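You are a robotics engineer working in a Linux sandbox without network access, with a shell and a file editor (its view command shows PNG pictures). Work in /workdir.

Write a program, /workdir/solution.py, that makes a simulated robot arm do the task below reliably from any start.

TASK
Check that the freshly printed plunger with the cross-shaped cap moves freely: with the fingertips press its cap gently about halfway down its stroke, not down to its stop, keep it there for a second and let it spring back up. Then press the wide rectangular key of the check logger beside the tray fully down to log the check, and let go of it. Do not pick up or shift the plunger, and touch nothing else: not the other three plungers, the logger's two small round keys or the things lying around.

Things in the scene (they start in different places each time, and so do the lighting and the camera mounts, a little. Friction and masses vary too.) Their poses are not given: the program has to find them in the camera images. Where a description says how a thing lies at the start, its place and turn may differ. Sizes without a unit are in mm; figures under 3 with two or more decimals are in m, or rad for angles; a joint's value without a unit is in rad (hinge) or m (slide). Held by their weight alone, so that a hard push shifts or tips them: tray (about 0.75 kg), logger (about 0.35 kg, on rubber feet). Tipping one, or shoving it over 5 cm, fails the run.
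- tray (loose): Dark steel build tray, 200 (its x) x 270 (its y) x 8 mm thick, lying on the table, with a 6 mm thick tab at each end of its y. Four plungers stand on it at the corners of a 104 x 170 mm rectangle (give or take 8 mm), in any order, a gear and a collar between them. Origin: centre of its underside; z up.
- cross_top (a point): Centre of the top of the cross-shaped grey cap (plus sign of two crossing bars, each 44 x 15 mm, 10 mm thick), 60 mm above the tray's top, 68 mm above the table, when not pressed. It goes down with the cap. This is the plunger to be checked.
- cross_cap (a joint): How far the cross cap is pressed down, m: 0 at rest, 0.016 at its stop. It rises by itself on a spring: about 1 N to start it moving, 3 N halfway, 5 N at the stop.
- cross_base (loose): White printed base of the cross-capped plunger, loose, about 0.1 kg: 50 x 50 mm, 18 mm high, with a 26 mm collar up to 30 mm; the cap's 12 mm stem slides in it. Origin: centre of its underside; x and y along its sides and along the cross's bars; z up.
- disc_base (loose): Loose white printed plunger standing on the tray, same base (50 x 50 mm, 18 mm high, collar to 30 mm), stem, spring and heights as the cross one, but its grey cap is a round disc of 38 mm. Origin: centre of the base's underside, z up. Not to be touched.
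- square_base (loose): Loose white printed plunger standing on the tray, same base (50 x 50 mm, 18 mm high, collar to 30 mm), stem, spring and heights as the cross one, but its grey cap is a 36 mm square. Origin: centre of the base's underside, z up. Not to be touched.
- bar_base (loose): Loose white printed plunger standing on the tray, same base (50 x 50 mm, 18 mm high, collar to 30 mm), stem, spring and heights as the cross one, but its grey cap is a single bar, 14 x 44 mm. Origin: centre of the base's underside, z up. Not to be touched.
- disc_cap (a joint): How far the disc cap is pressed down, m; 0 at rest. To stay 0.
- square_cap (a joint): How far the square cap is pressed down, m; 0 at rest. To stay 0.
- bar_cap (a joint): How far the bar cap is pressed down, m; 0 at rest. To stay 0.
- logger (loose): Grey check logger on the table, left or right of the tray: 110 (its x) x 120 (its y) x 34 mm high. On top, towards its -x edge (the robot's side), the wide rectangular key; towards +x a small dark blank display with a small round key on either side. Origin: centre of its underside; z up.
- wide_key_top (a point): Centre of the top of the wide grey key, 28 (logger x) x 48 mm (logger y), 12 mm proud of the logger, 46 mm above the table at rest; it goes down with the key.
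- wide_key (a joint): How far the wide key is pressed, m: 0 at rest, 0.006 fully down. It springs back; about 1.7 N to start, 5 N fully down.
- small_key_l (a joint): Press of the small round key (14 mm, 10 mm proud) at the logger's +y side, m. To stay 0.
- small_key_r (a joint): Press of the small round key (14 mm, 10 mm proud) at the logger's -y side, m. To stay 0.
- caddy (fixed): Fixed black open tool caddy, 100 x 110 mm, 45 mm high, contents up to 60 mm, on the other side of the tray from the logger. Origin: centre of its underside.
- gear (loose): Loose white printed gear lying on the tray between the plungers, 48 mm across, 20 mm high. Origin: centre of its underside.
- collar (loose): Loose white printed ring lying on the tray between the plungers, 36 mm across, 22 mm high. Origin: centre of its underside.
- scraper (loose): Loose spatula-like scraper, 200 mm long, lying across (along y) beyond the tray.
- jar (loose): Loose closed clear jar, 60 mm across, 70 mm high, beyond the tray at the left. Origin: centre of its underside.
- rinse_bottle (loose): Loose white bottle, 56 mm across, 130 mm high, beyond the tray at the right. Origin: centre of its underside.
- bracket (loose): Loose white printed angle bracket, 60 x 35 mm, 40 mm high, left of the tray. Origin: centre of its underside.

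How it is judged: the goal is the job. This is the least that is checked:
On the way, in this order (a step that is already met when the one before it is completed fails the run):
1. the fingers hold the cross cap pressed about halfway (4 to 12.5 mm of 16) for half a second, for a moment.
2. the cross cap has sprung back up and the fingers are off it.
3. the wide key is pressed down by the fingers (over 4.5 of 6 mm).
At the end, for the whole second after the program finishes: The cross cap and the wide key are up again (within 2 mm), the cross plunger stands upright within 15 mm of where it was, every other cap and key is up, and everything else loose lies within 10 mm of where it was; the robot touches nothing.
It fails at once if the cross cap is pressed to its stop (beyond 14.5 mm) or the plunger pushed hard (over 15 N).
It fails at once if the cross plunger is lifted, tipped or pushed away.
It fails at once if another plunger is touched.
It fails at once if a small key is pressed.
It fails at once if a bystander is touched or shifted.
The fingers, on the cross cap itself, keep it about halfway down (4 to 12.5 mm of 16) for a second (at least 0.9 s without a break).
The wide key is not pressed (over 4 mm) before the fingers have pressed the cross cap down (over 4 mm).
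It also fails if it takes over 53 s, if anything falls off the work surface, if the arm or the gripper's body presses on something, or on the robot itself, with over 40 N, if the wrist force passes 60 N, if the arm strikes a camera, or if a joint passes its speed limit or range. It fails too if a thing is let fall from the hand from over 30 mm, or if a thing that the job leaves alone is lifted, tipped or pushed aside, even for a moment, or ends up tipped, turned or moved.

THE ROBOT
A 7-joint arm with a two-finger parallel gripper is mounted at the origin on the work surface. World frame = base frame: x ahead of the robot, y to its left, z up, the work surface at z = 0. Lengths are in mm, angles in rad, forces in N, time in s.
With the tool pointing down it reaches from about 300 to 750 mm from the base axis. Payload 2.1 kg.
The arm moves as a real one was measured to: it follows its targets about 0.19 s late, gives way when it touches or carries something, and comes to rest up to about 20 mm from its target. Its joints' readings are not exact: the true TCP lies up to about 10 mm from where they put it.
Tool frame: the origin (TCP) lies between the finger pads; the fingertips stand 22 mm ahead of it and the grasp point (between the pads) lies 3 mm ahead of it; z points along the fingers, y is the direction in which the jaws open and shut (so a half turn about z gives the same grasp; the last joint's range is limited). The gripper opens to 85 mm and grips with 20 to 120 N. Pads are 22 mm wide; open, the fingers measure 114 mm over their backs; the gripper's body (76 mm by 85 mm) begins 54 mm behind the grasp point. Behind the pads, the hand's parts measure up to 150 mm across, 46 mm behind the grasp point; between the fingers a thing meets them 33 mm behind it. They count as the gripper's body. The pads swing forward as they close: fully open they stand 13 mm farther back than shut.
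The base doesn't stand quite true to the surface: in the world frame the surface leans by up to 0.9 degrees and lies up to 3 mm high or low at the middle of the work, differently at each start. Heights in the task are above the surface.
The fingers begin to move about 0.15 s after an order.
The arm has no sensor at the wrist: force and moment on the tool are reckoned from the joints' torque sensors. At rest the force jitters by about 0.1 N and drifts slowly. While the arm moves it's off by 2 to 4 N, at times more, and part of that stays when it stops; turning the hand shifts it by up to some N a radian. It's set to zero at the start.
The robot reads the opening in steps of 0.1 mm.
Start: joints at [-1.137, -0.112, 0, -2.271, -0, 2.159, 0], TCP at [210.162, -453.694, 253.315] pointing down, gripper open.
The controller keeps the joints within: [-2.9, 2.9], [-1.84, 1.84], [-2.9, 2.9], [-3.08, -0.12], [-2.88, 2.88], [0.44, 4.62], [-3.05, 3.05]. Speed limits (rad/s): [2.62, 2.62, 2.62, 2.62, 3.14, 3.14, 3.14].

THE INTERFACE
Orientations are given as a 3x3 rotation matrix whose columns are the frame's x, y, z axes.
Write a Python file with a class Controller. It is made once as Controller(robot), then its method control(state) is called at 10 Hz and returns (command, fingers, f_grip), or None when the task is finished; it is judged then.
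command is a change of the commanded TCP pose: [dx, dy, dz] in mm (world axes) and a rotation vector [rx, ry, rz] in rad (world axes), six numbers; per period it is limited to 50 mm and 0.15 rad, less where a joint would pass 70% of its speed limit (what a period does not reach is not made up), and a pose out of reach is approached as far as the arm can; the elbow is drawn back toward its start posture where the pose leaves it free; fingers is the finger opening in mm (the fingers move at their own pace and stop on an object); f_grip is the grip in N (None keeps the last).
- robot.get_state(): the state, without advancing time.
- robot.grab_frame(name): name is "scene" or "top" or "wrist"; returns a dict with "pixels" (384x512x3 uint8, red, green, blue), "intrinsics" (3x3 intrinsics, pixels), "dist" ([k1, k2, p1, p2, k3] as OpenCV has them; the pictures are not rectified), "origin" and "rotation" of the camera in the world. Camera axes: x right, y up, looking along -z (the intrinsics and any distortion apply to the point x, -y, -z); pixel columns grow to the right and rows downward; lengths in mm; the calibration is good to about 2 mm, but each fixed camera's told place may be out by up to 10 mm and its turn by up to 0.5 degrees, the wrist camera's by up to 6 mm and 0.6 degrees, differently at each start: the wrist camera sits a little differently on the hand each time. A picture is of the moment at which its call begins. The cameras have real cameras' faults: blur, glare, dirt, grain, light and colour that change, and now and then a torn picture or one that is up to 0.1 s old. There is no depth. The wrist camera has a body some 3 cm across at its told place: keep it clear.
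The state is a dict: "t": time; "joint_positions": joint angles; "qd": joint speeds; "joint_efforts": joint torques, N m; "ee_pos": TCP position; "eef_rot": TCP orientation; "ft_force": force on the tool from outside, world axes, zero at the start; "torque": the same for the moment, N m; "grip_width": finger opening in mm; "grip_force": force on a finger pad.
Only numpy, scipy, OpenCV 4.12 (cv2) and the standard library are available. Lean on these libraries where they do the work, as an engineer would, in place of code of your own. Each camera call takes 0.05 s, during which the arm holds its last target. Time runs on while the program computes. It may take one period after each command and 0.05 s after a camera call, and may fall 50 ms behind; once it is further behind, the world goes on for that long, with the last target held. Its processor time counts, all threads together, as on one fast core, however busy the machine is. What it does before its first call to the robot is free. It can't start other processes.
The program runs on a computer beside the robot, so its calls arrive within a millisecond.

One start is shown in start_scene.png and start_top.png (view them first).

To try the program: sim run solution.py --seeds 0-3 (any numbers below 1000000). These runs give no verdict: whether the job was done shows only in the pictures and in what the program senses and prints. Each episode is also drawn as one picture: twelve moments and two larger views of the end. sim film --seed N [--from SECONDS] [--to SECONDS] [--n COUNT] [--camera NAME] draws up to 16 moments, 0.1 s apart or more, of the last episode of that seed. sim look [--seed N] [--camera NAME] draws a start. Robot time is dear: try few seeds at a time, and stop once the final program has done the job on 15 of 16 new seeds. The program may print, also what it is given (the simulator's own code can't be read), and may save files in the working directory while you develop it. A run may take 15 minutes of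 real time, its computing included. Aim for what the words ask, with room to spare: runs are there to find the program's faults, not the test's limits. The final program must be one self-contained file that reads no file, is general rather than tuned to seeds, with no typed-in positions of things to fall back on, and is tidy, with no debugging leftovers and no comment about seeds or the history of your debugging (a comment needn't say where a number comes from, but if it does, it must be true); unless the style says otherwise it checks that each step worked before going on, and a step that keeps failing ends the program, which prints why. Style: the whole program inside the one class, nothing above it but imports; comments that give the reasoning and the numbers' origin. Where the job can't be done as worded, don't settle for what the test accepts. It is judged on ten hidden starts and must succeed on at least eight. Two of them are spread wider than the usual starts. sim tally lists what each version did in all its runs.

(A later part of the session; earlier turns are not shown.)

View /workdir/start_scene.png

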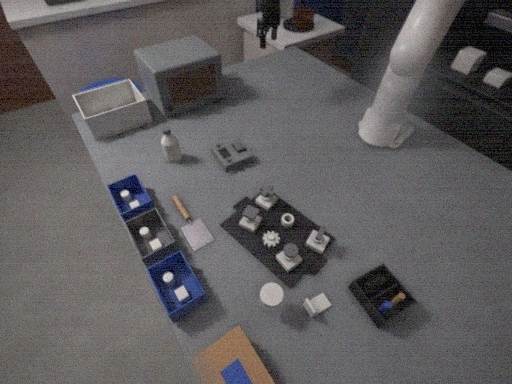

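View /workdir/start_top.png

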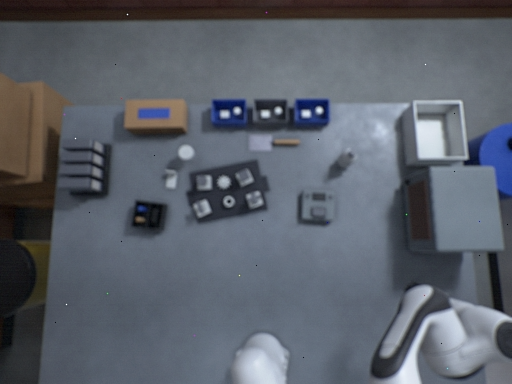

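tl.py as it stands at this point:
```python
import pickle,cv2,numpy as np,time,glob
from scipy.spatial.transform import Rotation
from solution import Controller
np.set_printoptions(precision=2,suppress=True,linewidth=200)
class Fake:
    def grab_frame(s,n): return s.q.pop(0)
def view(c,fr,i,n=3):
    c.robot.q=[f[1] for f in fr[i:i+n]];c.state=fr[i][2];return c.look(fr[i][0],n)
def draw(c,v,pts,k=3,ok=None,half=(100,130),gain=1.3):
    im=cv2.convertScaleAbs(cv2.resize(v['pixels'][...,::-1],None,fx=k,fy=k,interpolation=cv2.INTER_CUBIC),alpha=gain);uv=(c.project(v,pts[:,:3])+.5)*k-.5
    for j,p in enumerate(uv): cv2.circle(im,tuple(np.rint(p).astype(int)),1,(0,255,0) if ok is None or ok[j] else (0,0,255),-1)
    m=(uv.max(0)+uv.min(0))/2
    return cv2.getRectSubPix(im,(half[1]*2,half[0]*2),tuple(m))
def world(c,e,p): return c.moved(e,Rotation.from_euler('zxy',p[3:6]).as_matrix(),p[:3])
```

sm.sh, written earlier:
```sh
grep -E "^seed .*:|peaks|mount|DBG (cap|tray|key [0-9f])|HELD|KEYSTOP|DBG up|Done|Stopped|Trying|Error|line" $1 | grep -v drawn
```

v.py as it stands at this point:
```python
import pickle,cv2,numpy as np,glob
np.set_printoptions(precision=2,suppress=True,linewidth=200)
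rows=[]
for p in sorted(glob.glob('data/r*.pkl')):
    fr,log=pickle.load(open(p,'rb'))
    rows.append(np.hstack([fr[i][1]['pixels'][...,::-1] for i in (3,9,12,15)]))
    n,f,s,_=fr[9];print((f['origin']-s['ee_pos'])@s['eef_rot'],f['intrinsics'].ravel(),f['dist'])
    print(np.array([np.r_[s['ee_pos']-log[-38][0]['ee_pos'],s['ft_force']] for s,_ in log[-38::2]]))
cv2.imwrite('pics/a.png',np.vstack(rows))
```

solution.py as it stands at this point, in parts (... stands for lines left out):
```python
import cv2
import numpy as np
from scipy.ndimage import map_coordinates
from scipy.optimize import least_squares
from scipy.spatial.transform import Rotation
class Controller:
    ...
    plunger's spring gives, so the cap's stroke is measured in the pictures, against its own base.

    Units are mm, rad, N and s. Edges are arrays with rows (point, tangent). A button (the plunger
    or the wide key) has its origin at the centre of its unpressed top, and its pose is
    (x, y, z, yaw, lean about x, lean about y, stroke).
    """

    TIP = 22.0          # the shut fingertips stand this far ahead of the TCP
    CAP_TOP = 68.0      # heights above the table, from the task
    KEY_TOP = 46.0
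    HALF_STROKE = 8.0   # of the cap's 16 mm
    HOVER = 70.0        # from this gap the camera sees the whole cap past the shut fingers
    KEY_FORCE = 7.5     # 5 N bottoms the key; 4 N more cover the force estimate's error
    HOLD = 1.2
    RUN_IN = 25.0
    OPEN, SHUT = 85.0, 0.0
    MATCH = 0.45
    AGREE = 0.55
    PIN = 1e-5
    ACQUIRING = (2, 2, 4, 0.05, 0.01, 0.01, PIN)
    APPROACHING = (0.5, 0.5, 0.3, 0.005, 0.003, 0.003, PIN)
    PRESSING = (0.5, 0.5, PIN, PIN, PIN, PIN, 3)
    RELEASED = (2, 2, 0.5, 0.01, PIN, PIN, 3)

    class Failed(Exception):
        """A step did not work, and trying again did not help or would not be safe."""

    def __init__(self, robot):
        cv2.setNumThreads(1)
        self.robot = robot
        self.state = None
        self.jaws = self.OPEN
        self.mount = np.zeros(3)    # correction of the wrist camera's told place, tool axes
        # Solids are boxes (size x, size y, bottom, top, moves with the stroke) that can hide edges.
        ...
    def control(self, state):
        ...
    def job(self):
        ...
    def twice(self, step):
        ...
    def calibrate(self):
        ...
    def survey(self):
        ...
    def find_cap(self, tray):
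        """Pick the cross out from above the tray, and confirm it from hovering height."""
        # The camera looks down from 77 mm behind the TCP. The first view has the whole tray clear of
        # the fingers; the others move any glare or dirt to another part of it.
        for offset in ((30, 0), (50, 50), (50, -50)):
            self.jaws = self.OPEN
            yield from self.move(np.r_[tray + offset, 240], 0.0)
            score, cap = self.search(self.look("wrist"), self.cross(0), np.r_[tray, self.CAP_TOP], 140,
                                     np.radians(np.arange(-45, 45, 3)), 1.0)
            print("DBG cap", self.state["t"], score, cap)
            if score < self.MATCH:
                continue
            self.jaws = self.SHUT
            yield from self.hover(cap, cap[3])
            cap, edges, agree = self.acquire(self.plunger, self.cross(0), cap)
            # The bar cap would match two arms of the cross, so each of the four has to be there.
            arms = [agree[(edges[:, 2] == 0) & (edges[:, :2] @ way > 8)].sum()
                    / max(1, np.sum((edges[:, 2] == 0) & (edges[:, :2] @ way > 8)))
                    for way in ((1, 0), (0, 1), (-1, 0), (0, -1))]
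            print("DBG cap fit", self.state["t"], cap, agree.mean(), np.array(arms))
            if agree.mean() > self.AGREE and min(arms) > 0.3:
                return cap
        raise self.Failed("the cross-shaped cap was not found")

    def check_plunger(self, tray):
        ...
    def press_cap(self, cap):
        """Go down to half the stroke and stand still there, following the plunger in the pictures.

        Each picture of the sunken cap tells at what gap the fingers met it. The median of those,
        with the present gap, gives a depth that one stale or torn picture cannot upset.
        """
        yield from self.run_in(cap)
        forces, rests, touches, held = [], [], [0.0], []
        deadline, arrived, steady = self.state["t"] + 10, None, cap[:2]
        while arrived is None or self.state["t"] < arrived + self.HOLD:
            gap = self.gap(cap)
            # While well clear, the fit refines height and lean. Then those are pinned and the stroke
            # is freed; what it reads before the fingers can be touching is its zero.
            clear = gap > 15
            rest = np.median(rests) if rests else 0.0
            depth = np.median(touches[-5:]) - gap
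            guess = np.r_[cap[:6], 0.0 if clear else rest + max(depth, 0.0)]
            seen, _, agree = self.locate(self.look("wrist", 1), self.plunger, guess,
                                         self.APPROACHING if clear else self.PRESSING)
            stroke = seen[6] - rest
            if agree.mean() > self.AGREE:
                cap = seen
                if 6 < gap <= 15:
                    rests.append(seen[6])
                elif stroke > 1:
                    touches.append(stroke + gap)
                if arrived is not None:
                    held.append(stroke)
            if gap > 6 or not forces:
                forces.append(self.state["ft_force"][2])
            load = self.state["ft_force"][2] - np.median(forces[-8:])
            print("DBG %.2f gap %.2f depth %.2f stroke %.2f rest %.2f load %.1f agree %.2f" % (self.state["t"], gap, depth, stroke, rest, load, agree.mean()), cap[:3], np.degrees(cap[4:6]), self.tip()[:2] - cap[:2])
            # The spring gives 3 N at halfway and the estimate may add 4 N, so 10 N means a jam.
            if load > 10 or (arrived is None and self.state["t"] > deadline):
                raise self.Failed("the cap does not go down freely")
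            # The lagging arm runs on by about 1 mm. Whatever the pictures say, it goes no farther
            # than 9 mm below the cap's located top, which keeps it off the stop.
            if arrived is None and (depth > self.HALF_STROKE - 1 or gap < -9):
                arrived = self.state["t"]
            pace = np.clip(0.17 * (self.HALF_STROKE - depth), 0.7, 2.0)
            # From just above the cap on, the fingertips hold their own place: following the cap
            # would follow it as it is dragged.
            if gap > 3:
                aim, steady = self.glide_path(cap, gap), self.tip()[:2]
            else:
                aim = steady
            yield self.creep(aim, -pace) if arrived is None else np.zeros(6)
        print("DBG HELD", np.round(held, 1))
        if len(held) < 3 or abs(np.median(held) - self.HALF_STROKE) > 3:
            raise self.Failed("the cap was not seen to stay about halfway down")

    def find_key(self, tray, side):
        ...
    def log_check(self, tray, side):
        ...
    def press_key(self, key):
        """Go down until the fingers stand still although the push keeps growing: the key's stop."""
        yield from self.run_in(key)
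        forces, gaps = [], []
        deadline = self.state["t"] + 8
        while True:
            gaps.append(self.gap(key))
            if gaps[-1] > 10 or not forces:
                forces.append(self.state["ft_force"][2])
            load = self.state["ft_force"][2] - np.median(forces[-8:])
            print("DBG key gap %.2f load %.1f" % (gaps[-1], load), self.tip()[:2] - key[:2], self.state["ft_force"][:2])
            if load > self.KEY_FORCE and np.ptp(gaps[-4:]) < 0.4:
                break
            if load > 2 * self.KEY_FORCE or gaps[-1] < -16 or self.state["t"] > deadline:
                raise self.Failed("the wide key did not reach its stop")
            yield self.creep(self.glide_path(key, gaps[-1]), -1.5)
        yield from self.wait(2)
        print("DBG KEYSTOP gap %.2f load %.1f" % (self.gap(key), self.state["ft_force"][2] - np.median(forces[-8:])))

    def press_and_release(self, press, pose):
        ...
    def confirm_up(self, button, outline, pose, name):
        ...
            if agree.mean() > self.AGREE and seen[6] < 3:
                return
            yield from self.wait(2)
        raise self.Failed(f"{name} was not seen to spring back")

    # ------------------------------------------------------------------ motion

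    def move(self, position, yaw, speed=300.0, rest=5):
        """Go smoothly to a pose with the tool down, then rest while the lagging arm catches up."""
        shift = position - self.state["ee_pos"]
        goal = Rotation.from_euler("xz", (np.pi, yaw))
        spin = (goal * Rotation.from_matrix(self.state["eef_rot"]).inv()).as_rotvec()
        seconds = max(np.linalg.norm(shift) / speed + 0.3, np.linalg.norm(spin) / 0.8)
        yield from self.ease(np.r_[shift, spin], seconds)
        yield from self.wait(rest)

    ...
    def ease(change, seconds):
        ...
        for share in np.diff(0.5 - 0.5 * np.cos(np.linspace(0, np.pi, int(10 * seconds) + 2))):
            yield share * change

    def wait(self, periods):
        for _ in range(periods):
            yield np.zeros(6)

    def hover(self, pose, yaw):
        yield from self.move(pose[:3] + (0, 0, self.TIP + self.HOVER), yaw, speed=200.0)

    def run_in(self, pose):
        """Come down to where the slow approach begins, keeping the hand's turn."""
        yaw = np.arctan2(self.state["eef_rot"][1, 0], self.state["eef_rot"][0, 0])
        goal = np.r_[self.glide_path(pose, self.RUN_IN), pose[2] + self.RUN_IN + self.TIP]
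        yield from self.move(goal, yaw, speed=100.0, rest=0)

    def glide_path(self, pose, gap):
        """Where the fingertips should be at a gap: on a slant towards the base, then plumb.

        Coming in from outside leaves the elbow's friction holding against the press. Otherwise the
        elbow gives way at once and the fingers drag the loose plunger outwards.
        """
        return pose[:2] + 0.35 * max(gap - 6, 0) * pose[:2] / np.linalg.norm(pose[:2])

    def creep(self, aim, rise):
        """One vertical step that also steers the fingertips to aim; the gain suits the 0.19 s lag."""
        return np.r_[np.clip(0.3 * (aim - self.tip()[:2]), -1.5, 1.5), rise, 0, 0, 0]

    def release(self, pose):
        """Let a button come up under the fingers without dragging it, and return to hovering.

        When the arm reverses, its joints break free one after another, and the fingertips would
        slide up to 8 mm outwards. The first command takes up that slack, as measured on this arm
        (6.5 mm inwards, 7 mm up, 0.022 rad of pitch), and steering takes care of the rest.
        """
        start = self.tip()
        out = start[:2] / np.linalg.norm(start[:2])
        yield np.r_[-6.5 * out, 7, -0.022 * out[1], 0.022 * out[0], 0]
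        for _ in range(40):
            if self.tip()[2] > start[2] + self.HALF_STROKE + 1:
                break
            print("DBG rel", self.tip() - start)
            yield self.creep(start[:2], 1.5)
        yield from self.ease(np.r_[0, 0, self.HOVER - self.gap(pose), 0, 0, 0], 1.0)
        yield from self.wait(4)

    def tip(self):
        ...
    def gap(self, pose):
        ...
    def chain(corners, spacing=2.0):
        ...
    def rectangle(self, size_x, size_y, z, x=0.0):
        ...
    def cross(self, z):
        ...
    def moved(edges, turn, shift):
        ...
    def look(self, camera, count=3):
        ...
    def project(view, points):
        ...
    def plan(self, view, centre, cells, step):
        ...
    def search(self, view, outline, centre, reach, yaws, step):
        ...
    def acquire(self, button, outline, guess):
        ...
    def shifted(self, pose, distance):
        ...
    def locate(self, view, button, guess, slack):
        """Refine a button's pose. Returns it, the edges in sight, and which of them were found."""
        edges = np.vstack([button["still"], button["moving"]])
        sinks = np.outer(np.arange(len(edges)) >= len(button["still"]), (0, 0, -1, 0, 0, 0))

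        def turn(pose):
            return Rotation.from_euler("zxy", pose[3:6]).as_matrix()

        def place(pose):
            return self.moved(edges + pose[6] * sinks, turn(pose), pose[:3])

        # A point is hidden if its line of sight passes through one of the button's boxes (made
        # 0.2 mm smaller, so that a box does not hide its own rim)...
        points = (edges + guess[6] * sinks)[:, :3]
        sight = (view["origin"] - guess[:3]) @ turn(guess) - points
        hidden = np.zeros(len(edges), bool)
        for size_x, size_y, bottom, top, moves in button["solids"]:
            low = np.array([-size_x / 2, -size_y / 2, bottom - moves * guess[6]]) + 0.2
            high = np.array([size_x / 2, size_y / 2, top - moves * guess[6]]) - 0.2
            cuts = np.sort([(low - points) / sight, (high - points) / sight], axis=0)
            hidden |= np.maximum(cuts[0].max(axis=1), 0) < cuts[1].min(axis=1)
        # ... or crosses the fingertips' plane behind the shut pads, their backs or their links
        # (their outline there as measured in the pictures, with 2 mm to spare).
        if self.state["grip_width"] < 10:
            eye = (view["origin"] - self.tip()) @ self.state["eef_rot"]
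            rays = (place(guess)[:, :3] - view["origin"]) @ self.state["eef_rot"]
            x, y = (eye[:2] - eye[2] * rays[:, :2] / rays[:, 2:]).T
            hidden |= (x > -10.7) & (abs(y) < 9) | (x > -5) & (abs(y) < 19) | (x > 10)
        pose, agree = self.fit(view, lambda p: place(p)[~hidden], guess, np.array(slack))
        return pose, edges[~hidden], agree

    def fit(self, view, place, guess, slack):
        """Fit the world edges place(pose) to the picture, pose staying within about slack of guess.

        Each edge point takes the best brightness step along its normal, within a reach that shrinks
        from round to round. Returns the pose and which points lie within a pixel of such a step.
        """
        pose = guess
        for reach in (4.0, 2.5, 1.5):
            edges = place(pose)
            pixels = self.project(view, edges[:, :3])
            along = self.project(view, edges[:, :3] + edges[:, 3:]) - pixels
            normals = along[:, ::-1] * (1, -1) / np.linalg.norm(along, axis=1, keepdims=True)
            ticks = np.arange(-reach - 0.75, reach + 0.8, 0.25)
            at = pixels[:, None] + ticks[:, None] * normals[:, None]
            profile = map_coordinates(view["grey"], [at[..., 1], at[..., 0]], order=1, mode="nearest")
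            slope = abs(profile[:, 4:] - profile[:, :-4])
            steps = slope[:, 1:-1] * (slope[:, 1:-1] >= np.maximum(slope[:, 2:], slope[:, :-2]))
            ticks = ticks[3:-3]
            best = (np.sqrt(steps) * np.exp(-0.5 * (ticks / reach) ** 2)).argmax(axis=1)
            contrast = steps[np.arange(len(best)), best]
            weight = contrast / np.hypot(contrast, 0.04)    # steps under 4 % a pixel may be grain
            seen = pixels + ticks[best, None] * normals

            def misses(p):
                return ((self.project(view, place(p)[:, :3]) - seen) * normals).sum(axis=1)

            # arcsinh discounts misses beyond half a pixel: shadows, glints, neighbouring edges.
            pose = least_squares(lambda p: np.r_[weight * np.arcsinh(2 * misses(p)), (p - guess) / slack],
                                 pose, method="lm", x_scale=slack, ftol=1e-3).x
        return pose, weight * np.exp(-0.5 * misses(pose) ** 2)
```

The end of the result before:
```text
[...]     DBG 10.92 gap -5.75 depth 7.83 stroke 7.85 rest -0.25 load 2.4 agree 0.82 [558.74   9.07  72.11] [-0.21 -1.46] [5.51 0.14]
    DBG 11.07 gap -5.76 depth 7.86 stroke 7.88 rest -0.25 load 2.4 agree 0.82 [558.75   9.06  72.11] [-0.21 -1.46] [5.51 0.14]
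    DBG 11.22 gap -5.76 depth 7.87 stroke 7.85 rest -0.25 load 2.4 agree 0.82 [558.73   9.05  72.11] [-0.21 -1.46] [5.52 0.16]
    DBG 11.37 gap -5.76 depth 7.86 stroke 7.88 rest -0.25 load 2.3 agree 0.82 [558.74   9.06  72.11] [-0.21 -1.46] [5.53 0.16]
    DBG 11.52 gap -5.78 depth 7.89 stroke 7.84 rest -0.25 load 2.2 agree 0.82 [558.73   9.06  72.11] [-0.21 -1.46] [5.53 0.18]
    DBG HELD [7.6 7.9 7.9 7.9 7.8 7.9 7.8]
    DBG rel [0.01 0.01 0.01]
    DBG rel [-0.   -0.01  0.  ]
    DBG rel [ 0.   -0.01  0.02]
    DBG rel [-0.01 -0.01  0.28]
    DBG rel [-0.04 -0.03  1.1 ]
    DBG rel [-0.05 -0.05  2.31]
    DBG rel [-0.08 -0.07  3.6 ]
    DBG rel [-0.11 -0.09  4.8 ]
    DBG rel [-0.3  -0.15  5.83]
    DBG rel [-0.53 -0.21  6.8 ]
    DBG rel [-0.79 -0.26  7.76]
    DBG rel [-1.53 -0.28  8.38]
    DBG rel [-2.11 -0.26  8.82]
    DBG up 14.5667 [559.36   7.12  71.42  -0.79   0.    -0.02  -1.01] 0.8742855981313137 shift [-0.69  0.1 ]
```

```bash
cd /workdir; python3 - <<'E'
s=open('solution.py').read()
def sub(a,b,new):
    global s
    i=s.index(a);j=s.index(b,i);s=s[:i]+new+s[j:]
def rep(a,b):
    global s
    assert a in s,a
    s=s.replace(a,b)
sub('    TIP = 22','    class Failed','''    TIP = 22.0              # the shut fingertips stand this far ahead of the TCP
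    OPEN, SHUT = 85.0, 0.0
    CAP_TOP = 68.0          # heights above the table, from the task
    KEY_TOP = 46.0
    HALF_STROKE = 8.0       # of the cap's 16 mm
    HOLD = 1.2              # the second asked for, plus the arm's 0.19 s lag
    KEY_FORCE = 7.5         # 5 N bottoms the key; the rest covers the force estimate's error
    HOVER = 70.0            # from this gap the camera sees the whole cap past the shut fingers
    RUN_IN = 25.0           # leaves room for the arm to settle into a steady creep before it touches
    SLANT = 0.35            # sideways per downward on the way in; see glide_path
    MATCH = 0.45            # in trials a search scored 0.55 to 0.8 on the right outline
    AGREE = 0.55            # and a right fit explained 0.75 to 0.95 of its edges

    # How far a fit may be expected to move each part of a pose; PIN keeps that part as it is.
    PIN = 1e-5
    ACQUIRING = (2, 2, 4, 0.05, 0.01, 0.01, PIN)
    APPROACHING = (0.5, 0.5, 0.3, 0.005, 0.003, 0.003, PIN)
    PRESSING = (0.5, 0.5, PIN, PIN, PIN, PIN, 3)
    RELEASED = (2, 2, 0.5, 0.01, PIN, PIN, 3)

''')
sub('    def hover(','    def release','''    def hover(self, pose, yaw):
        goal = np.r_[self.glide_path(pose, self.HOVER), pose[2] + self.HOVER + self.TIP]
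        yield from self.move(goal, yaw, speed=200.0)

    def run_in(self, pose):
        """Come down to where the slow approach begins, keeping the hand's turn."""
        goal = np.r_[self.glide_path(pose, self.RUN_IN), pose[2] + self.RUN_IN]
        yield from self.ease(np.r_[goal - self.tip(), 0, 0, 0], 0.8)

    def glide_path(self, pose, gap):
        """Where the fingertips should be at a gap: on a slant towards the base, the last 6 mm plumb.

        Coming in from outside leaves the elbow's friction holding against the press. Otherwise the
        elbow gives way at once and the fingers drag the loose plunger outwards.
        """
        return pose[:2] + self.SLANT * max(gap - 6, 0) * pose[:2] / np.linalg.norm(pose[:2])

    def creep(self, aim, rise):
        """One vertical step that also steers the fingertips to aim; the gain suits the arm's lag."""
        return np.r_[np.clip(0.3 * (aim - self.tip()[:2]), -2, 2), rise, 0, 0, 0]

    def descend(self, pose, pace):
        """One step down the glide path, aiming three steps ahead to make up for creep's gain."""
        return self.creep(self.glide_path(pose, self.gap(pose) - 3 * pace), -pace)

''')
sub('            # From just above the cap on','        print("DBG HELD"','''            # From just above the cap on, the fingertips hold their own place: following the cap
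            # would follow it as it is dragged.
            if arrived is not None:
                yield np.zeros(6)
            elif gap > 3:
                landing = self.tip()[:2]
                yield self.descend(cap, pace)
            else:
                yield self.creep(landing, -pace)
''')
rep('deadline, arrived, steady =','deadline, arrived, landing =')
rep('print("DBG HELD", np.round(held, 1))','print("DBG HELD", np.round(held, 1), "touch", round(np.median(touches[-5:]), 1), "off", self.tip()[:2] - cap[:2], "load", round(load, 1))')
rep("yield self.creep(self.glide_path(key, gaps[-1]), -1.5)","yield self.descend(key, 1.5)")
rep('''np.median(forces[-8:])))

    def press_and''','''np.median(forces[-8:])), self.tip()[:2] - key[:2])
        # The located top is good to some 2 mm, so a stop this high is not the one 6 mm down.
        if self.gap(key) > -1:
            raise self.Failed("the wide key stopped short")

    def press_and''')
rep("def move(self, position, yaw, speed=300.0, rest=5)","def move(self, position, yaw, speed=300.0)")
rep("self.wait(rest)","self.wait(5)")
rep('''            arms = [agree[(edges[:, 2] == 0) & (edges[:, :2] @ way > 8)].sum()
                    / max(1, np.sum((edges[:, 2] == 0) & (edges[:, :2] @ way > 8)))
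                    for way in ((1, 0), (0, 1), (-1, 0), (0, -1))]
''','''            rims = [(edges[:, 2] == 0) & (edges[:, :2] @ way > 8) for way in ((1, 0), (0, 1), (-1, 0), (0, -1))]
            arms = [agree[rim].sum() / max(1, rim.sum()) for rim in rims]
''')
rep("Returns it, the edges in sight, and which of them were found.","Returns it, the edges in sight, and how well each was found.")
rep("Returns the pose and which points lie within a pixel of such a step.","Returns the pose and, for each point, its agreement: 1 right on a clear\n        step, falling to 0 for a faint one or one some two pixels away.")
open('solution.py','w').write(s)
E
cat solution.py rec.py > dev.py; (sim run dev.py --seeds 7; sim run dev.py --seeds 23-25) > o.txt; sh sm.sh o.txt; awk '/^seed 7:/,/HELD/' o.txt | cut -c1-150
```

```text
seed 7: ran (42.16 s, 1.56 s of it while the program computed)
  peaks (forces smoothed over 0.04 s; joint_speed as a share of its limit): {'wrist_N': 12.34, 'joint_speed': 0.37}
    DBG mount [ 0.92 -1.95  2.09] 0.916467554716845
    DBG tray top 0.7392006516456604 [605.    72.     0.    -0.16   0.     0.     0.  ]
    DBG cap 3.45 0.6042491793632507 [560.     7.    68.    -0.73   0.     0.     0.  ]
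    DBG cap fit 5.3917 [559.85   7.17  71.    -0.78   0.    -0.03  -0.  ] 0.7759994623959872 [0.84 0.84 0.7  0.91]
    DBG HELD [8.1 8.3 8.3 8.3 8.3 8.3 8.3] touch 2.2 off [0.08 0.07] load 2.6
    DBG up 14.5417 [560.06   6.8   71.41  -0.78   0.    -0.03  -0.83] 0.8753473525857184 shift [ 0.21 -0.37]
    DBG key 16.7917 0.6811113357543945 [480.5  349.5   46.    -0.21   0.     0.     0.  ]
    DBG key fit [473.27 355.03  50.63  -0.2    0.05  -0.03  -0.  ] 0.696078251004539
    DBG KEYSTOP gap -0.65 load 10.4 [0.27 0.48]
    Trying again: the wide key stopped short.
    DBG key 29.875 0.6830222606658936 [479.   349.5   46.    -0.21   0.     0.     0.  ]
    DBG key fit [473.09 354.61  54.55  -0.19   0.04   0.01   0.  ] 0.7315269539396233
    DBG KEYSTOP gap -4.41 load 10.2 [-0.2  -0.23]
    DBG up 40.6417 [473.21 354.47  55.77  -0.19   0.04   0.01   2.27] 0.820079736509849 shift [ 0.12 -0.13]
    Done: the plunger moves freely and the check is logged.
seed 23: ran (42.6 s, 1.6 s of it while the program computed)
  peaks (forces smoothed over 0.04 s; joint_speed as a share of its limit): {'wrist_N': 12.97, 'joint_speed': 0.38}
    DBG mount [-0.11  0.17  5.78] 0.8383150642587913
    DBG tray top 0.7320114374160767 [493.    60.     0.    -0.21   0.     0.     0.  ]
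    DBG cap 3.3083 0.5121802091598511 [528.   -15.    68.     0.05   0.     0.     0.  ]
    DBG cap fit 5.1667 [526.3  -11.51  72.28   0.05  -0.02  -0.02   0.  ] 0.7403370793700221 [0.82 0.76 0.78 0.77]
    DBG HELD [7.9 8.1 8.1 8.1 8.2 8.2 8.2] touch 2.4 off [ 0.3 -0.3] load 2.4
    DBG up 14.0333 [526.32 -12.53  72.29   0.05  -0.02  -0.02  -1.06] 0.849502932131757 shift [ 0.02 -1.02]
    DBG key 16.3833 0.6723353266716003 [379.   381.    46.     0.21   0.     0.     0.  ]
    DBG key fit [370.27 384.25  44.05   0.19   0.03  -0.05   0.  ] 0.8167263304460518
    DBG KEYSTOP gap -0.34 load 11.5 [0.52 0.24]
    Trying again: the wide key stopped short.
    DBG key 30.2333 0.6737111806869507 [379.   381.    46.     0.21   0.     0.     0.  ]
    DBG key fit [370.81 384.27  45.55   0.2    0.02  -0.02   0.  ] 0.8280650118198531
    DBG KEYSTOP gap -1.73 load 11.6 [-0.02  0.18]
    DBG up 41.0833 [370.9  383.84  47.43   0.19   0.02  -0.02   1.17] 0.9274147285164073 shift [ 0.09 -0.42]
    Done: the plunger moves freely and the check is logged.
seed 24: ran (17.05 s, 2.45 s of it while the program computed)
  peaks (forces smoothed over 0.04 s; joint_speed as a share of its limit): {'wrist_N': 1.66, 'joint_speed': 0.38}
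    DBG mount [ 5.4  -4.78 -1.54] 0.8950945505894071
    DBG tray top 0.7532132267951965 [489.  40.   0.   0.   0.   0.   0.]
    DBG cap 3.2083 0.37485185265541077 [455.   118.    68.    -0.42   0.     0.     0.  ]
    DBG cap 4.65 0.44223347306251526 [454.   118.    68.    -0.42   0.     0.     0.  ]
    DBG cap 6.3083 0.5824548006057739 [455.   118.    68.    -0.42   0.     0.     0.  ]
    DBG cap fit 8.4833 [452.57 119.23  73.45  -0.43   0.    -0.02  -0.  ] 0.5727858562006709 [0.69 0.14 0.3  0.62]
    Trying again: the cross-shaped cap was not found.
    DBG cap 10.0583 0.4000346064567566 [455.   118.    68.    -0.42   0.     0.     0.  ]
    DBG cap 11.5 0.4221307635307312 [454.   118.    68.    -0.42   0.     0.     0.  ]
    DBG cap 13.1583 0.5777648687362671 [455.   118.    68.    -0.42   0.     0.     0.  ]
    DBG cap fit 15.3167 [452.13 119.59  74.55  -0.43   0.    -0.02  -0.  ] 0.5494132283797799 [0.66 0.14 0.31 0.64]
    Stopped: the cross-shaped cap was not found.
seed 25: ran (28.02 s, 1.12 s of it while the program computed)
  peaks (forces smoothed over 0.04 s; joint_speed as a share of its limit): {'wrist_N': 11.08, 'joint_speed': 0.36}
    DBG mount [-1.59 -4.05  1.14] 0.8867792135987094
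    DBG tray top 0.6477064490318298 [ 561.   -108.      0.     -0.05    0.      0.      0.  ]
    DBG cap 3.0 0.6920404434204102 [ 508.   -205.     68.      0.21    0.      0.      0.  ]
    DBG cap fit 5.0417 [ 509.69 -202.08   73.7     0.2    -0.03    0.01   -0.  ] 0.8670044327650785 [0.84 0.93 0.86 0.82]
    DBG HELD [7.4 7.6 7.6 7.7 7.7 7.6 7.7] touch 1.9 off [-0.14 -0.25] load 1.7
    DBG up 13.925 [ 509.7  -202.09   73.31    0.2    -0.03    0.01   -0.61] 0.9261398826634649 shift [ 0.   -0.02]
    DBG key 15.775 0.8319202065467834 [ 435.   -417.     46.      0.16    0.      0.      0.  ]
    DBG key fit [ 434.05 -413.33   52.59    0.14   -0.03    0.01    0.  ] 0.851474835884018
    DBG KEYSTOP gap -2.94 load 10.0 [-0.18  0.06]
    DBG up 26.5667 [ 433.5  -414.22   53.13    0.14   -0.03    0.01    1.15] 0.9019614147072851 shift [-0.55 -0.88]
    Done: the plunger moves freely and the check is logged.
seed 7: ran (42.16 s, 1.56 s of it while the program computed)
  peaks (forces smoothed over 0.04 s; joint_speed as a share of its limit): {'wrist_N': 12.34, 'joint_speed': 0.37}
  printed:
    DBG mount [ 0.92 -1.95  2.09] 0.916467554716845
    DBG tray top 0.7392006516456604 [605.    72.     0.    -0.16   0.     0.     0.  ]
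    DBG cap 3.45 0.6042491793632507 [560.     7.    68.    -0.73   0.     0.     0.  ]
    DBG acq [(70.8, 0.78), (70.8, 0.77), (70.9, 0.77), (70.8, 0.77), (71.0, 0.78), (70.9, 0.77), (71.0, 0.78), (71.0, 0.77), (71.1, 0.78), (71.1, 0.78
    DBG cap fit 5.3917 [559.85   7.17  71.    -0.78   0.    -0.03  -0.  ] 0.7759994623959872 [0.84 0.84 0.7  0.91]
    DBG 6.64 gap 32.66 depth -32.66 stroke -0.00 rest 0.00 load 0.0 agree 0.81 [559.7    7.85  71.62] [ 0.22 -1.31] [ 6.47 -0.98]
    DBG 6.79 gap 28.12 depth -28.12 stroke -0.00 rest 0.00 load -0.9 agree 0.87 [559.59   8.05  71.75] [-0.07 -1.34] [ 3.76 -1.09]
    DBG 6.94 gap 26.91 depth -26.91 stroke -0.00 rest 0.00 load 0.0 agree 0.88 [559.52   8.07  71.75] [-0.17 -1.38] [ 3.34 -1.02]
    DBG 7.09 gap 26.43 depth -26.43 stroke -0.00 rest 0.00 load -0.1 agree 0.88 [559.55   8.13  71.73] [-0.21 -1.37] [ 3.24 -0.8 ]
    DBG 7.24 gap 25.67 depth -25.67 stroke -0.00 rest 0.00 load 0.7 agree 0.87 [559.5    8.17  71.84] [-0.25 -1.35] [ 3.27 -0.54]
    DBG 7.39 gap 23.94 depth -23.94 stroke -0.00 rest 0.00 load 0.9 agree 0.87 [559.43   8.24  71.92] [-0.26 -1.37] [ 3.53 -0.29]
    DBG 7.54 gap 21.65 depth -21.65 stroke -0.00 rest 0.00 load 0.0 agree 0.86 [559.38   8.3   71.9 ] [-0.29 -1.39] [ 3.77 -0.12]
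    DBG 7.69 gap 19.44 depth -19.44 stroke -0.00 rest 0.00 load 1.0 agree 0.85 [559.24   8.28  71.99] [-0.19 -1.52] [4.04 0.03]
    DBG 7.84 gap 17.32 depth -17.32 stroke -0.00 rest 0.00 load -0.2 agree 0.84 [559.14   8.3   72.07] [-0.04 -1.64] [4.29 0.08]
    DBG 7.99 gap 15.30 depth -15.30 stroke -0.00 rest 0.00 load -0.1 agree 0.84 [559.1    8.37  72.16] [-0.06 -1.64] [4.36 0.08]
    DBG 8.14 gap 13.21 depth -13.21 stroke -0.45 rest 0.00 load -1.3 agree 0.84 [559.01   8.43  72.16] [-0.06 -1.64] [4.1  0.03]
    DBG 8.29 gap 11.14 depth -11.14 stroke 0.23 rest -0.45 load -1.8 agree 0.85 [559.07   8.53  72.16] [-0.06 -1.64] [ 3.27 -0.06]
    DBG 8.44 gap 9.12 depth -9.12 stroke 0.05 rest -0.33 load -0.1 agree 0.85 [559.02   8.54  72.16] [-0.06 -1.64] [ 2.32 -0.06]
    DBG 8.59 gap 7.15 depth -7.15 stroke -0.20 rest -0.28 load 1.0 agree 0.86 [558.94   8.58  72.16] [-0.06 -1.64] [ 1.39 -0.05]
    DBG 8.74 gap 5.23 depth -5.23 stroke -0.17 rest -0.36 load -0.7 agree 0.87 [558.85   8.57  72.16] [-0.06 -1.64] [0.61 0.01]
    DBG 8.89 gap 3.33 depth -3.33 stroke -0.23 rest -0.36 load -1.5 agree 0.86 [558.86   8.6   72.16] [-0.06 -1.64] [0.   0.02]
    DBG 9.04 gap 1.67 depth -1.67 stroke 0.50 rest -0.36 load 0.7 agree 0.87 [558.82   8.62  72.16] [-0.06 -1.64] [-0.12  0.03]
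    DBG 9.19 gap 0.88 depth -0.88 stroke 1.33 rest -0.36 load 0.8 agree 0.86 [558.83   8.63  72.16] [-0.06 -1.64] [-0.13  0.05]
    DBG 9.34 gap -0.08 depth 1.18 stroke 2.20 rest -0.36 load 0.3 agree 0.86 [558.79   8.68  72.16] [-0.06 -1.64] [-0.07  0.01]
    DBG 9.49 gap -1.24 depth 3.36 stroke 3.32 rest -0.36 load 2.2 agree 0.84 [558.77   8.72  72.16] [-0.06 -1.64] [-0.02 -0.01]
    DBG 9.64 gap -2.25 depth 4.35 stroke 4.34 rest -0.36 load 2.7 agree 0.85 [558.73   8.69  72.16] [-0.06 -1.64] [0.01 0.06]
    DBG 9.79 gap -2.89 depth 4.98 stroke 4.97 rest -0.36 load 2.4 agree 0.85 [558.73   8.73  72.16] [-0.06 -1.64] [0.04 0.03]
    DBG 9.94 gap -3.35 depth 5.44 stroke 5.43 rest -0.36 load 3.1 agree 0.86 [558.71   8.72  72.16] [-0.06 -1.64] [0.06 0.04]
    DBG 10.09 gap -3.80 depth 5.88 stroke 5.98 rest -0.36 load 3.3 agree 0.86 [558.74   8.72  72.16] [-0.06 -1.64] [0.04 0.06]
    DBG 10.24 gap -4.31 depth 6.39 stroke 6.42 rest -0.36 load 1.9 agree 0.85 [558.72   8.75  72.16] [-0.06 -1.64] [0.07 0.04]
    DBG 10.39 gap -4.83 depth 6.92 stroke 7.01 rest -0.36 load 2.1 agree 0.84 [558.73   8.75  72.16] [-0.06 -1.64] [0.07 0.06]
    DBG 10.54 gap -5.34 depth 7.45 stroke 7.54 rest -0.36 load 2.1 agree 0.85 [558.73   8.76  72.16] [-0.06 -1.64] [0.07 0.06]
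    DBG 10.69 gap -5.84 depth 8.02 stroke 8.10 rest -0.36 load 2.8 agree 0.85 [558.74   8.76  72.16] [-0.06 -1.64] [0.06 0.07]
    DBG 10.84 gap -6.06 depth 8.24 stroke 8.27 rest -0.36 load 2.8 agree 0.85 [558.72   8.8   72.16] [-0.06 -1.64] [0.1  0.04]
    DBG 10.99 gap -6.06 depth 8.26 stroke 8.26 rest -0.36 load 2.8 agree 0.85 [558.7    8.78  72.16] [-0.06 -1.64] [0.12 0.06]
    DBG 11.14 gap -6.06 depth 8.26 stroke 8.29 rest -0.36 load 2.6 agree 0.84 [558.71   8.78  72.16] [-0.06 -1.64] [0.11 0.07]
    DBG 11.29 gap -6.07 depth 8.28 stroke 8.29 rest -0.36 load 2.7 agree 0.85 [558.72   8.78  72.16] [-0.06 -1.64] [0.1  0.06]
    DBG 11.44 gap -6.08 depth 8.30 stroke 8.31 rest -0.36 load 2.6 agree 0.85 [558.72   8.78  72.16] [-0.06 -1.64] [0.1  0.06]
    DBG 11.59 gap -6.08 depth 8.30 stroke 8.33 rest -0.36 load 2.6 agree 0.85 [558.74   8.78  72.16] [-0.06 -1.64] [0.09 0.07]
    DBG HELD [8.1 8.3 8.3 8.3 8.3 8.3 8.3] touch 2.2 off [0.08 0.07] load 2.6
```

```bash
cd /workdir; grep -E "^seed.*ran|pkl|acq" o.txt | cut -c1-230; cat > t7.py <<'E'
from tl import *
import re
names=re.findall(r'data/r\d+.pkl',open('o.txt').read())
ims=[]
fr,log=pickle.load(open(names[2],'rb'));c=Controller(Fake());c.mount=np.array([5.4,-4.78,-1.54])
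for i in (6,12,15): ims.append(cv2.resize(fr[i][1]['pixels'][...,::-1],(600,450)))
r1=np.hstack(ims);ims=[]
v=view(c,fr,15);pose,e,ag=c.locate(v,c.plunger,np.array([452.57,119.23,73.45,-.43,0,-.02,0]),c.ACQUIRING);ims.append(draw(c,v,world(c,e,pose),5,ag>.5,(300,300)))
for n,m,g in ((names[0],[.92,-1.95,2.09],[473.27,355.03,50.63,-.2,.05,-.03,0]),(names[1],[-.11,.17,5.78],[370.27,384.25,44.05,.19,.03,-.05,0])):
    fr,log=pickle.load(open(n,'rb'));c.mount=np.array(m)
    i=[k for k,f in enumerate(fr) if f[2]['t']>18][0];v=view(c,fr,i);pose,e,ag=c.locate(v,c.key,np.array(g),c.ACQUIRING);ims.append(draw(c,v,world(c,e,pose),3,ag>.5,(300,300)))
cv2.imwrite('pics/a.png',np.vstack([r1,np.hstack(ims)]))
E
python3 t7.py
```

View /workdir/pics/a.png

```text
seed 7: ran (42.16 s, 1.56 s of it while the program computed)
    DBG acq [(70.8, 0.78), (70.8, 0.77), (70.9, 0.77), (70.8, 0.77), (71.0, 0.78), (70.9, 0.77), (71.0, 0.78), (71.0, 0.77), (71.1, 0.78), (71.1, 0.78), (71.2, 0.78), (71.1, 0.78), (71.2, 0.78), (71.2, 0.78)]
    DBG acq [(42.5, 0.5), (42.6, 0.5), (42.6, 0.5), (42.7, 0.5), (50.4, 0.64), (52.0, 0.52), (50.9, 0.69), (50.4, 0.65), (51.0, 0.69), (50.5, 0.65), (51.0, 0.69), (51.0, 0.7), (51.3, 0.69), (51.3, 0.69)]
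    DBG acq [(43.2, 0.51), (43.2, 0.51), (44.5, 0.49), (45.3, 0.49), (51.6, 0.7), (52.3, 0.52), (51.6, 0.69), (53.0, 0.69), (51.7, 0.69), (53.5, 0.69), (54.9, 0.76), (55.1, 0.75), (55.0, 0.76), (55.1, 0.76)]
    data/r26896.pkl
seed 23: ran (42.6 s, 1.6 s of it while the program computed)
    DBG acq [(72.0, 0.74), (71.8, 0.73), (72.1, 0.74), (71.9, 0.74), (72.2, 0.74), (71.9, 0.74), (72.2, 0.74), (72.1, 0.74), (72.3, 0.74), (72.3, 0.74), (72.3, 0.74), (72.3, 0.74), (73.6, 0.71), (72.3, 0.74)]
    DBG acq [(45.0, 0.78), (46.5, 0.68), (45.7, 0.77), (47.3, 0.68), (44.8, 0.82), (47.9, 0.69), (44.8, 0.82), (44.7, 0.82), (44.8, 0.82), (45.0, 0.81), (46.0, 0.81), (47.8, 0.81), (49.3, 0.7), (50.0, 0.77)]
    DBG acq [(48.3, 0.8), (49.1, 0.76), (49.7, 0.76), (49.0, 0.75), (45.0, 0.84), (49.8, 0.77), (45.1, 0.83), (45.0, 0.83), (45.2, 0.83), (49.0, 0.85), (49.0, 0.85), (49.1, 0.85), (49.2, 0.85), (49.1, 0.85)]
    data/r87883.pkl
seed 24: ran (17.05 s, 2.45 s of it while the program computed)
    DBG acq [(73.1, 0.58), (73.0, 0.57), (73.2, 0.58), (73.1, 0.58), (73.3, 0.57), (73.4, 0.57), (73.5, 0.57), (73.4, 0.57), (73.6, 0.57), (73.5, 0.57), (73.8, 0.57), (73.5, 0.57), (73.9, 0.57), (73.8, 0.57)]
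    DBG acq [(73.7, 0.57), (73.8, 0.57), (73.9, 0.57), (73.9, 0.57), (74.2, 0.57), (73.9, 0.57), (74.3, 0.57), (74.1, 0.58), (74.5, 0.57), (74.2, 0.57), (74.6, 0.57), (74.6, 0.57), (74.6, 0.57), (74.6, 0.57)]
    data/r38268.pkl
seed 25: ran (28.02 s, 1.12 s of it while the program computed)
    DBG acq [(73.5, 0.87), (58.5, 0.54), (73.6, 0.87), (74.5, 0.61), (73.7, 0.87), (73.7, 0.73), (73.8, 0.86), (74.8, 0.61), (73.8, 0.86), (73.8, 0.86), (73.9, 0.86), (73.9, 0.86), (74.0, 0.86), (75.3, 0.66)]
    DBG acq [(43.6, 0.52), (35.9, 0.48), (49.4, 0.78), (49.3, 0.57), (49.2, 0.78), (51.1, 0.79), (50.9, 0.79), (52.4, 0.84), (52.6, 0.85), (52.7, 0.85), (52.7, 0.86), (52.5, 0.85), (52.5, 0.85), (52.6, 0.85)]
    data/r61464.pkl
```

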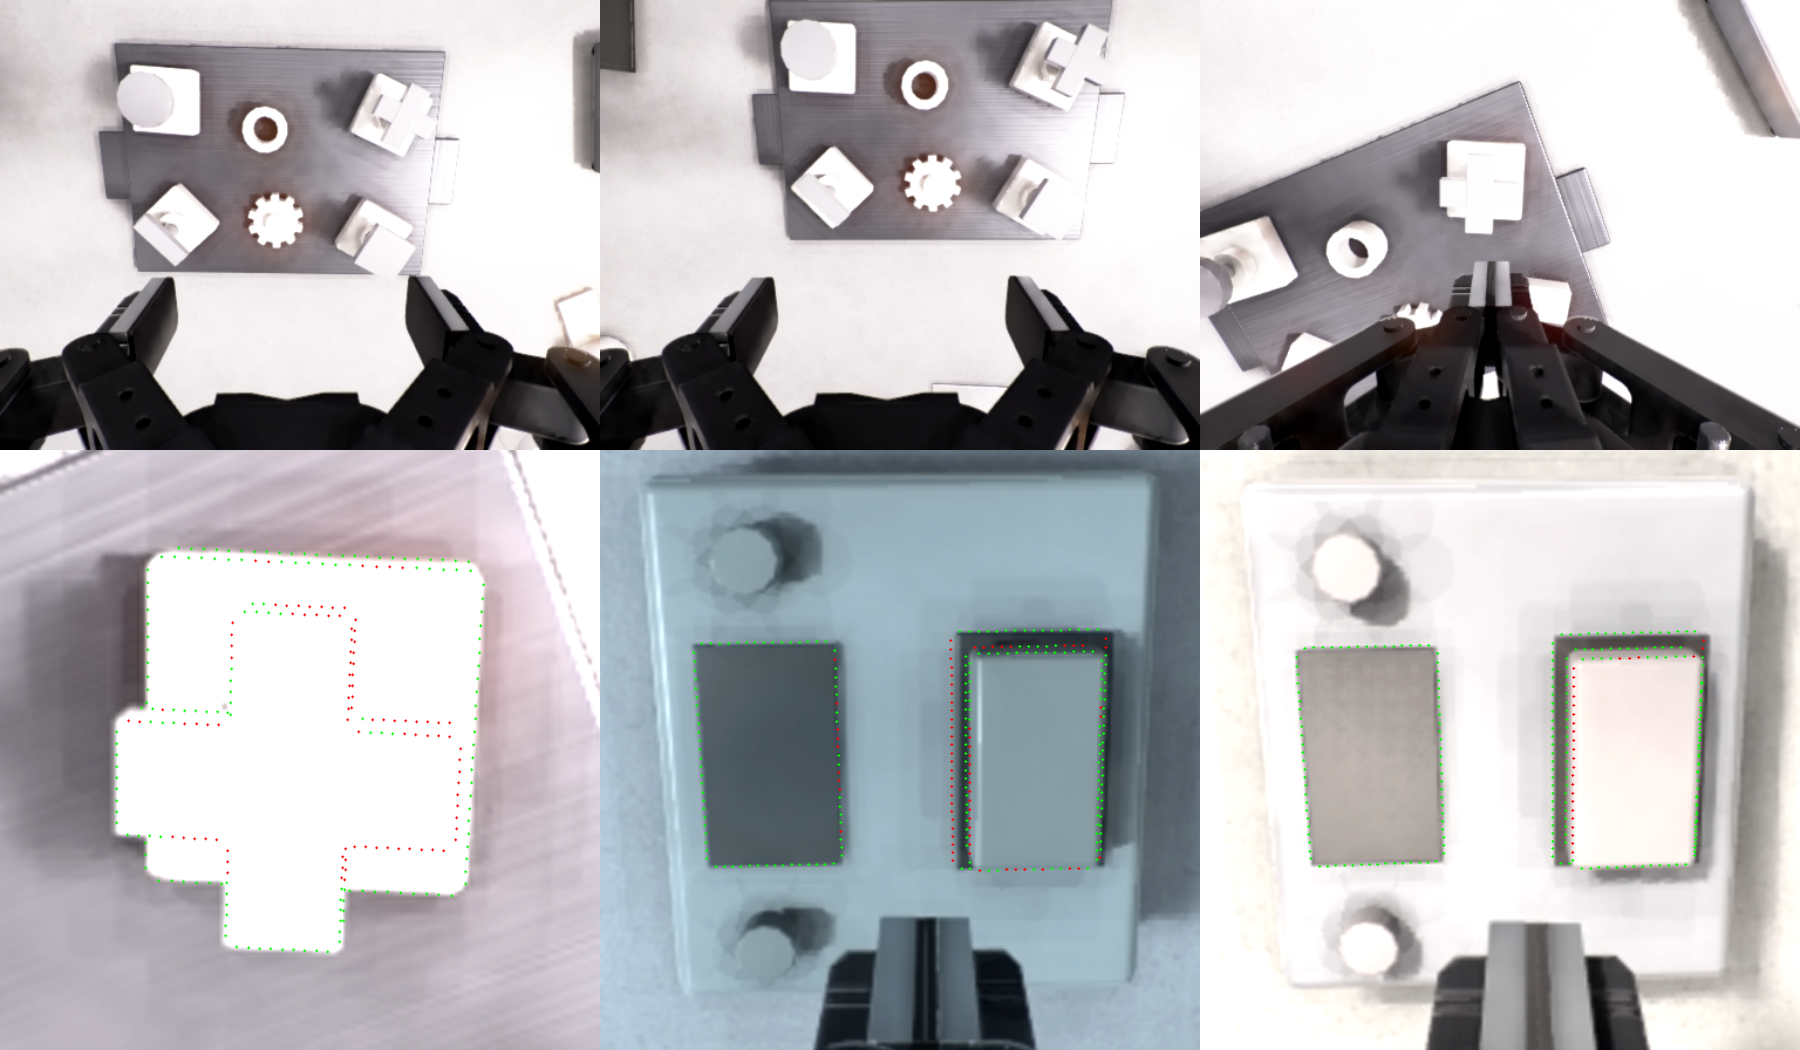

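```bash
cd /workdir; cat > t8.py <<'E'
from tl import *
import io,contextlib,sys
from scipy.optimize import least_squares
def quiet(f,*a):
    with contextlib.redirect_stdout(io.StringIO()): return f(*a)
def load(p):
    fr,log=pickle.load(open(p,'rb'));c=Controller(Fake())
    i=[k for k,f in enumerate(fr) if f[0]=='wrist'][0]
    c.robot.q=[f[1] for f in fr[i:i+3]]*3;c.state=fr[i][2];quiet(c.calibrate);return c,fr,log
tip=lambda s:s['ee_pos']+22*s['eef_rot'][:,2]
def keyviews():
  for p in sorted(glob.glob('data/r*.pkl')):
    try: c,fr,log=load(p)
    except Exception: continue
    L=[l[0] for l in log if abs(l[0]['eef_rot'][1,0])>.9 and l[0]['t']>12]
    if not L: continue
    s=min(L,key=lambda s:tip(s)[2]);top=tip(s)+(0,0,6);R=s['eef_rot'];yaw=np.arctan2(R[1,0],R[0,0]);yaw-=np.sign(yaw)*np.pi/2
    I=[k for k,f in enumerate(fr) if abs(f[2]['eef_rot'][1,0])>.9 and f[2]['t']>12 and f[2]['grip_width']<10]
    for i in I[::3]:
        if i+3<=len(fr): yield p,c,fr,i,np.r_[top,yaw,0,0,0]
if __name__=='__main__':
  for p,c,fr,i,g in keyviews():
    v=view(c,fr,i);g[2]-=1.8
    _,g=c.search(v,c.panel,g[:3],12,g[3]+np.radians([-2,0,2]),.5)
    def rect(sx,sy,z,x=0): 
        e=c.rectangle(30,50,z);e[:,0]*=sx/30;e[:,1]*=sy/50;e[:,0]+=x;return e
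    def place(p): 
        e=np.vstack([rect(p[3],p[4],-12),rect(p[5],p[6],-12,p[7])]);e[:,1]+=(e[:,0]>30)*p[8]
        return world(c,e,np.r_[p[:2],g[2],p[2],0,0])
    pose,ag=c.fit(v,place,np.r_[g[:2],g[3],34.5,55,31,51.5,58.5,0],np.r_[3,3,.05,[2]*5,1e-5])
    q,a=c.fit(v,lambda p:world(c,c.panel,np.r_[p,0,0]),g[:4],np.r_[2,2,4,.05])
    print(p,'%.1f'%c.state['t'],pose[3:8],'%.2f'%ag.mean(),'panel-only dz %.1f %.2f'%(q[2]-g[2],a.mean()))
E
python3 t8.py
```

```bash
cd /workdir; cat > t9.py <<'E'
from t8 import *
import solution
def mk(k,off):
    def look(self,camera,count=3):
        frames=[self.robot.grab_frame(camera) for _ in range(count)]
        g=np.median([f["pixels"].mean(axis=2,dtype=np.float32) for f in frames],axis=0)
        v=dict(frames[-1],grey=cv2.GaussianBlur(np.log(g+25)-k*np.log(off-g),(0,0),.7))
        if camera=='wrist': v["origin"]=v["origin"]+self.state["eef_rot"]@self.mount
        return v
    return look
for k,off in ((0,280),(.5,275),(1,280)):
  Controller.look=mk(k,off);print(k,off)
  for p in sorted(glob.glob('data/r*.pkl')):
    try: c,fr,log=load(p)
    except Exception as e: continue
    it=[k for k,f in enumerate(fr) if f[0]=='top'][0]
    ts,tr=c.search(view(c,fr,it),c.rectangle(200,270,8),(525,0,0),225,np.radians(np.arange(-45,46,3)),4.)
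    v=view(c,fr,6);Y=np.radians(np.arange(-45,45,3))
    r=[c.search(v,c.cross(0),np.r_[tr[:2]+c.moved(np.array([[x,y,0,0,0,0.]]),Rotation.from_euler('z',tr[3]).as_matrix(),0)[0,:2],68],40,Y,1.) for x in (-52,52) for y in (-85,85)]
    r.sort(key=lambda a:-a[0]);i=[k for k,f in enumerate(fr) if f[2]['grip_width']<10][0]
    c.robot.q=[f[1] for f in fr[i:i+3]];c.state=fr[i][2]
    cap,edges,agree=quiet(c.acquire,c.plunger,c.cross(0),r[0][1])
    rims = [(edges[:, 2] == 0) & (edges[:, :2] @ way > 8) for way in ((1, 0), (0, 1), (-1, 0), (0, -1))]
    print('  ',p,'tray %.2f'%ts,np.array([a[0] for a in r]),cap[:3],'%.2f'%agree.mean(),np.array([agree[m].mean() for m in rims]))
E
python3 t9.py
```

```text
data/r21899.pkl 19.5 [32.23 52.15 31.22 50.76 57.59] 0.90 panel-only dz -0.1 0.85
data/r21899.pkl 27.9 [34.3  54.95 31.08 51.39 58.7 ] 0.95 panel-only dz 0.3 0.94
data/r26896.pkl 19.4 [32.39 55.43 32.39 51.59 57.32] 0.88 panel-only dz 0.5 0.81
data/r26896.pkl 32.4 [32.46 55.18 31.23 51.49 58.06] 0.83 panel-only dz 0.3 0.80
data/r26896.pkl 40.6 [33.9  55.24 31.49 51.68 58.9 ] 0.90 panel-only dz 1.0 0.86
data/r61464.pkl 18.4 [33.86 54.29 31.02 51.24 58.37] 0.91 panel-only dz -0.9 0.88
data/r61464.pkl 26.6 [33.88 56.33 31.21 51.76 58.31] 0.90 panel-only dz -0.8 0.84
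data/r68161.pkl 18.2 [34.37 55.62 31.17 51.68 58.85] 0.91 panel-only dz 1.1 0.90
data/r68161.pkl 24.0 [34.5  56.72 31.2  52.04 58.95] 0.87 panel-only dz 1.4 0.85
data/r79983.pkl 19.3 [34.24 54.95 31.23 51.58 59.08] 0.94 panel-only dz 1.2 0.91
data/r79983.pkl 27.2 [34.27 56.71 31.34 51.71 59.22] 0.92 panel-only dz 2.0 0.89
data/r87883.pkl 19.5 [33.08 55.05 31.18 51.49 58.13] 0.95 panel-only dz 0.5 0.91
data/r87883.pkl 33.3 [32.87 55.11 31.15 51.56 58.16] 0.93 panel-only dz 1.0 0.93
data/r87883.pkl 41.1 [34.36 55.62 31.44 51.68 58.81] 0.95 panel-only dz 1.3 0.93
data/r92849.pkl 19.0 [33.9  54.71 31.33 51.26 58.79] 0.88 panel-only dz 0.2 0.84
data/r92849.pkl 27.0 [33.98 55.37 31.29 51.14 58.87] 0.94 panel-only dz 0.5 0.90
```

```text
0 280
   data/r21899.pkl tray 0.64 [0.66 0.43 0.33 0.3 ] [639.26 -26.46  70.68] 0.78 [0.52 0.67 0.83 0.76]
   data/r26896.pkl tray 0.74 [0.59 0.41 0.34 0.32] [559.85   7.17  70.98] 0.78 [0.84 0.84 0.7  0.91]
   data/r38268.pkl tray 0.75 [0.37 0.35 0.28 0.27] [452.57 119.23  73.45] 0.57 [0.69 0.14 0.3  0.62]
   data/r40968.pkl tray 0.76 [0.75 0.51 0.38 0.28] [638.22 116.76  69.76] 0.86 [0.88 0.95 0.82 0.68]
   data/r61464.pkl tray 0.65 [0.65 0.38 0.3  0.29] [ 509.69 -202.07   73.69] 0.87 [0.84 0.94 0.86 0.82]
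   data/r68161.pkl tray 0.76 [0.73 0.37 0.3  0.26] [583.91 -72.95  71.72] 0.87 [0.95 0.89 0.82 0.91]
   data/r79983.pkl tray 0.69 [0.67 0.37 0.31 0.27] [527.74 -95.06  73.42] 0.85 [0.89 0.84 0.85 0.62]
   data/r87883.pkl tray 0.73 [0.51 0.46 0.33 0.29] [526.3  -11.51  72.26] 0.74 [0.82 0.75 0.78 0.77]
   data/r92849.pkl tray 0.63 [0.59 0.34 0.31 0.29] [ 521.58 -119.68   70.16] 0.84 [0.57 0.78 0.88 0.81]
0.5 275
   data/r21899.pkl tray 0.71 [0.69 0.43 0.34 0.33] [639.35 -26.5   70.12] 0.82 [0.55 0.75 0.88 0.88]
   data/r26896.pkl tray 0.77 [0.64 0.44 0.35 0.34] [559.98   7.15  70.7 ] 0.84 [0.89 0.92 0.79 0.92]
   data/r38268.pkl tray 0.77 [0.59 0.41 0.38 0.31] [452.82 119.03  72.32] 0.70 [0.81 0.35 0.59 0.82]
   data/r40968.pkl tray 0.79 [0.78 0.51 0.37 0.29] [638.45 117.1   68.65] 0.88 [0.9  0.97 0.89 0.69]
   data/r61464.pkl tray 0.69 [0.7  0.39 0.32 0.31] [ 509.93 -202.03   72.85] 0.89 [0.85 0.95 0.9  0.96]
   data/r68161.pkl tray 0.77 [0.76 0.4  0.31 0.27] [584.37 -73.02  70.31] 0.90 [0.97 0.9  0.85 0.92]
   data/r79983.pkl tray 0.71 [0.7  0.37 0.31 0.28] [527.95 -94.98  72.48] 0.87 [0.88 0.86 0.88 0.64]
   data/r87883.pkl tray 0.76 [0.7  0.49 0.38 0.31] [526.44 -11.54  71.66] 0.82 [0.91 0.84 0.85 0.87]
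   data/r92849.pkl tray 0.67 [0.63 0.36 0.32 0.32] [ 521.73 -119.68   69.75] 0.83 [0.56 0.84 0.87 0.82]
1 280
   data/r21899.pkl tray 0.74 [0.7  0.43 0.35 0.34] [639.41 -26.48  69.88] 0.84 [0.55 0.78 0.89 0.91]
   data/r26896.pkl tray 0.79 [0.65 0.44 0.35 0.35] [560.02   7.11  70.6 ] 0.84 [0.9  0.93 0.82 0.93]
   data/r38268.pkl tray 0.78 [0.63 0.42 0.39 0.31] [452.83 118.99  72.22] 0.72 [0.83 0.39 0.62 0.85]
   data/r40968.pkl tray 0.79 [0.79 0.51 0.37 0.3 ] [638.46 117.11  68.59] 0.90 [0.91 0.97 0.91 0.73]
   data/r61464.pkl tray 0.69 [0.71 0.38 0.33 0.33] [ 510.02 -201.96   72.55] 0.89 [0.85 0.96 0.91 0.97]
   data/r68161.pkl tray 0.77 [0.78 0.41 0.31 0.27] [584.44 -73.06  70.  ] 0.90 [0.97 0.89 0.86 0.94]
   data/r79983.pkl tray 0.72 [0.71 0.37 0.31 0.28] [528.08 -94.93  72.  ] 0.88 [0.88 0.87 0.91 0.68]
   data/r87883.pkl tray 0.78 [0.72 0.47 0.4  0.31] [526.51 -11.53  71.54] 0.82 [0.93 0.84 0.86 0.87]
   data/r92849.pkl tray 0.69 [0.65 0.37 0.33 0.32] [ 521.79 -119.65   69.56] 0.83 [0.59 0.86 0.89 0.79]
```

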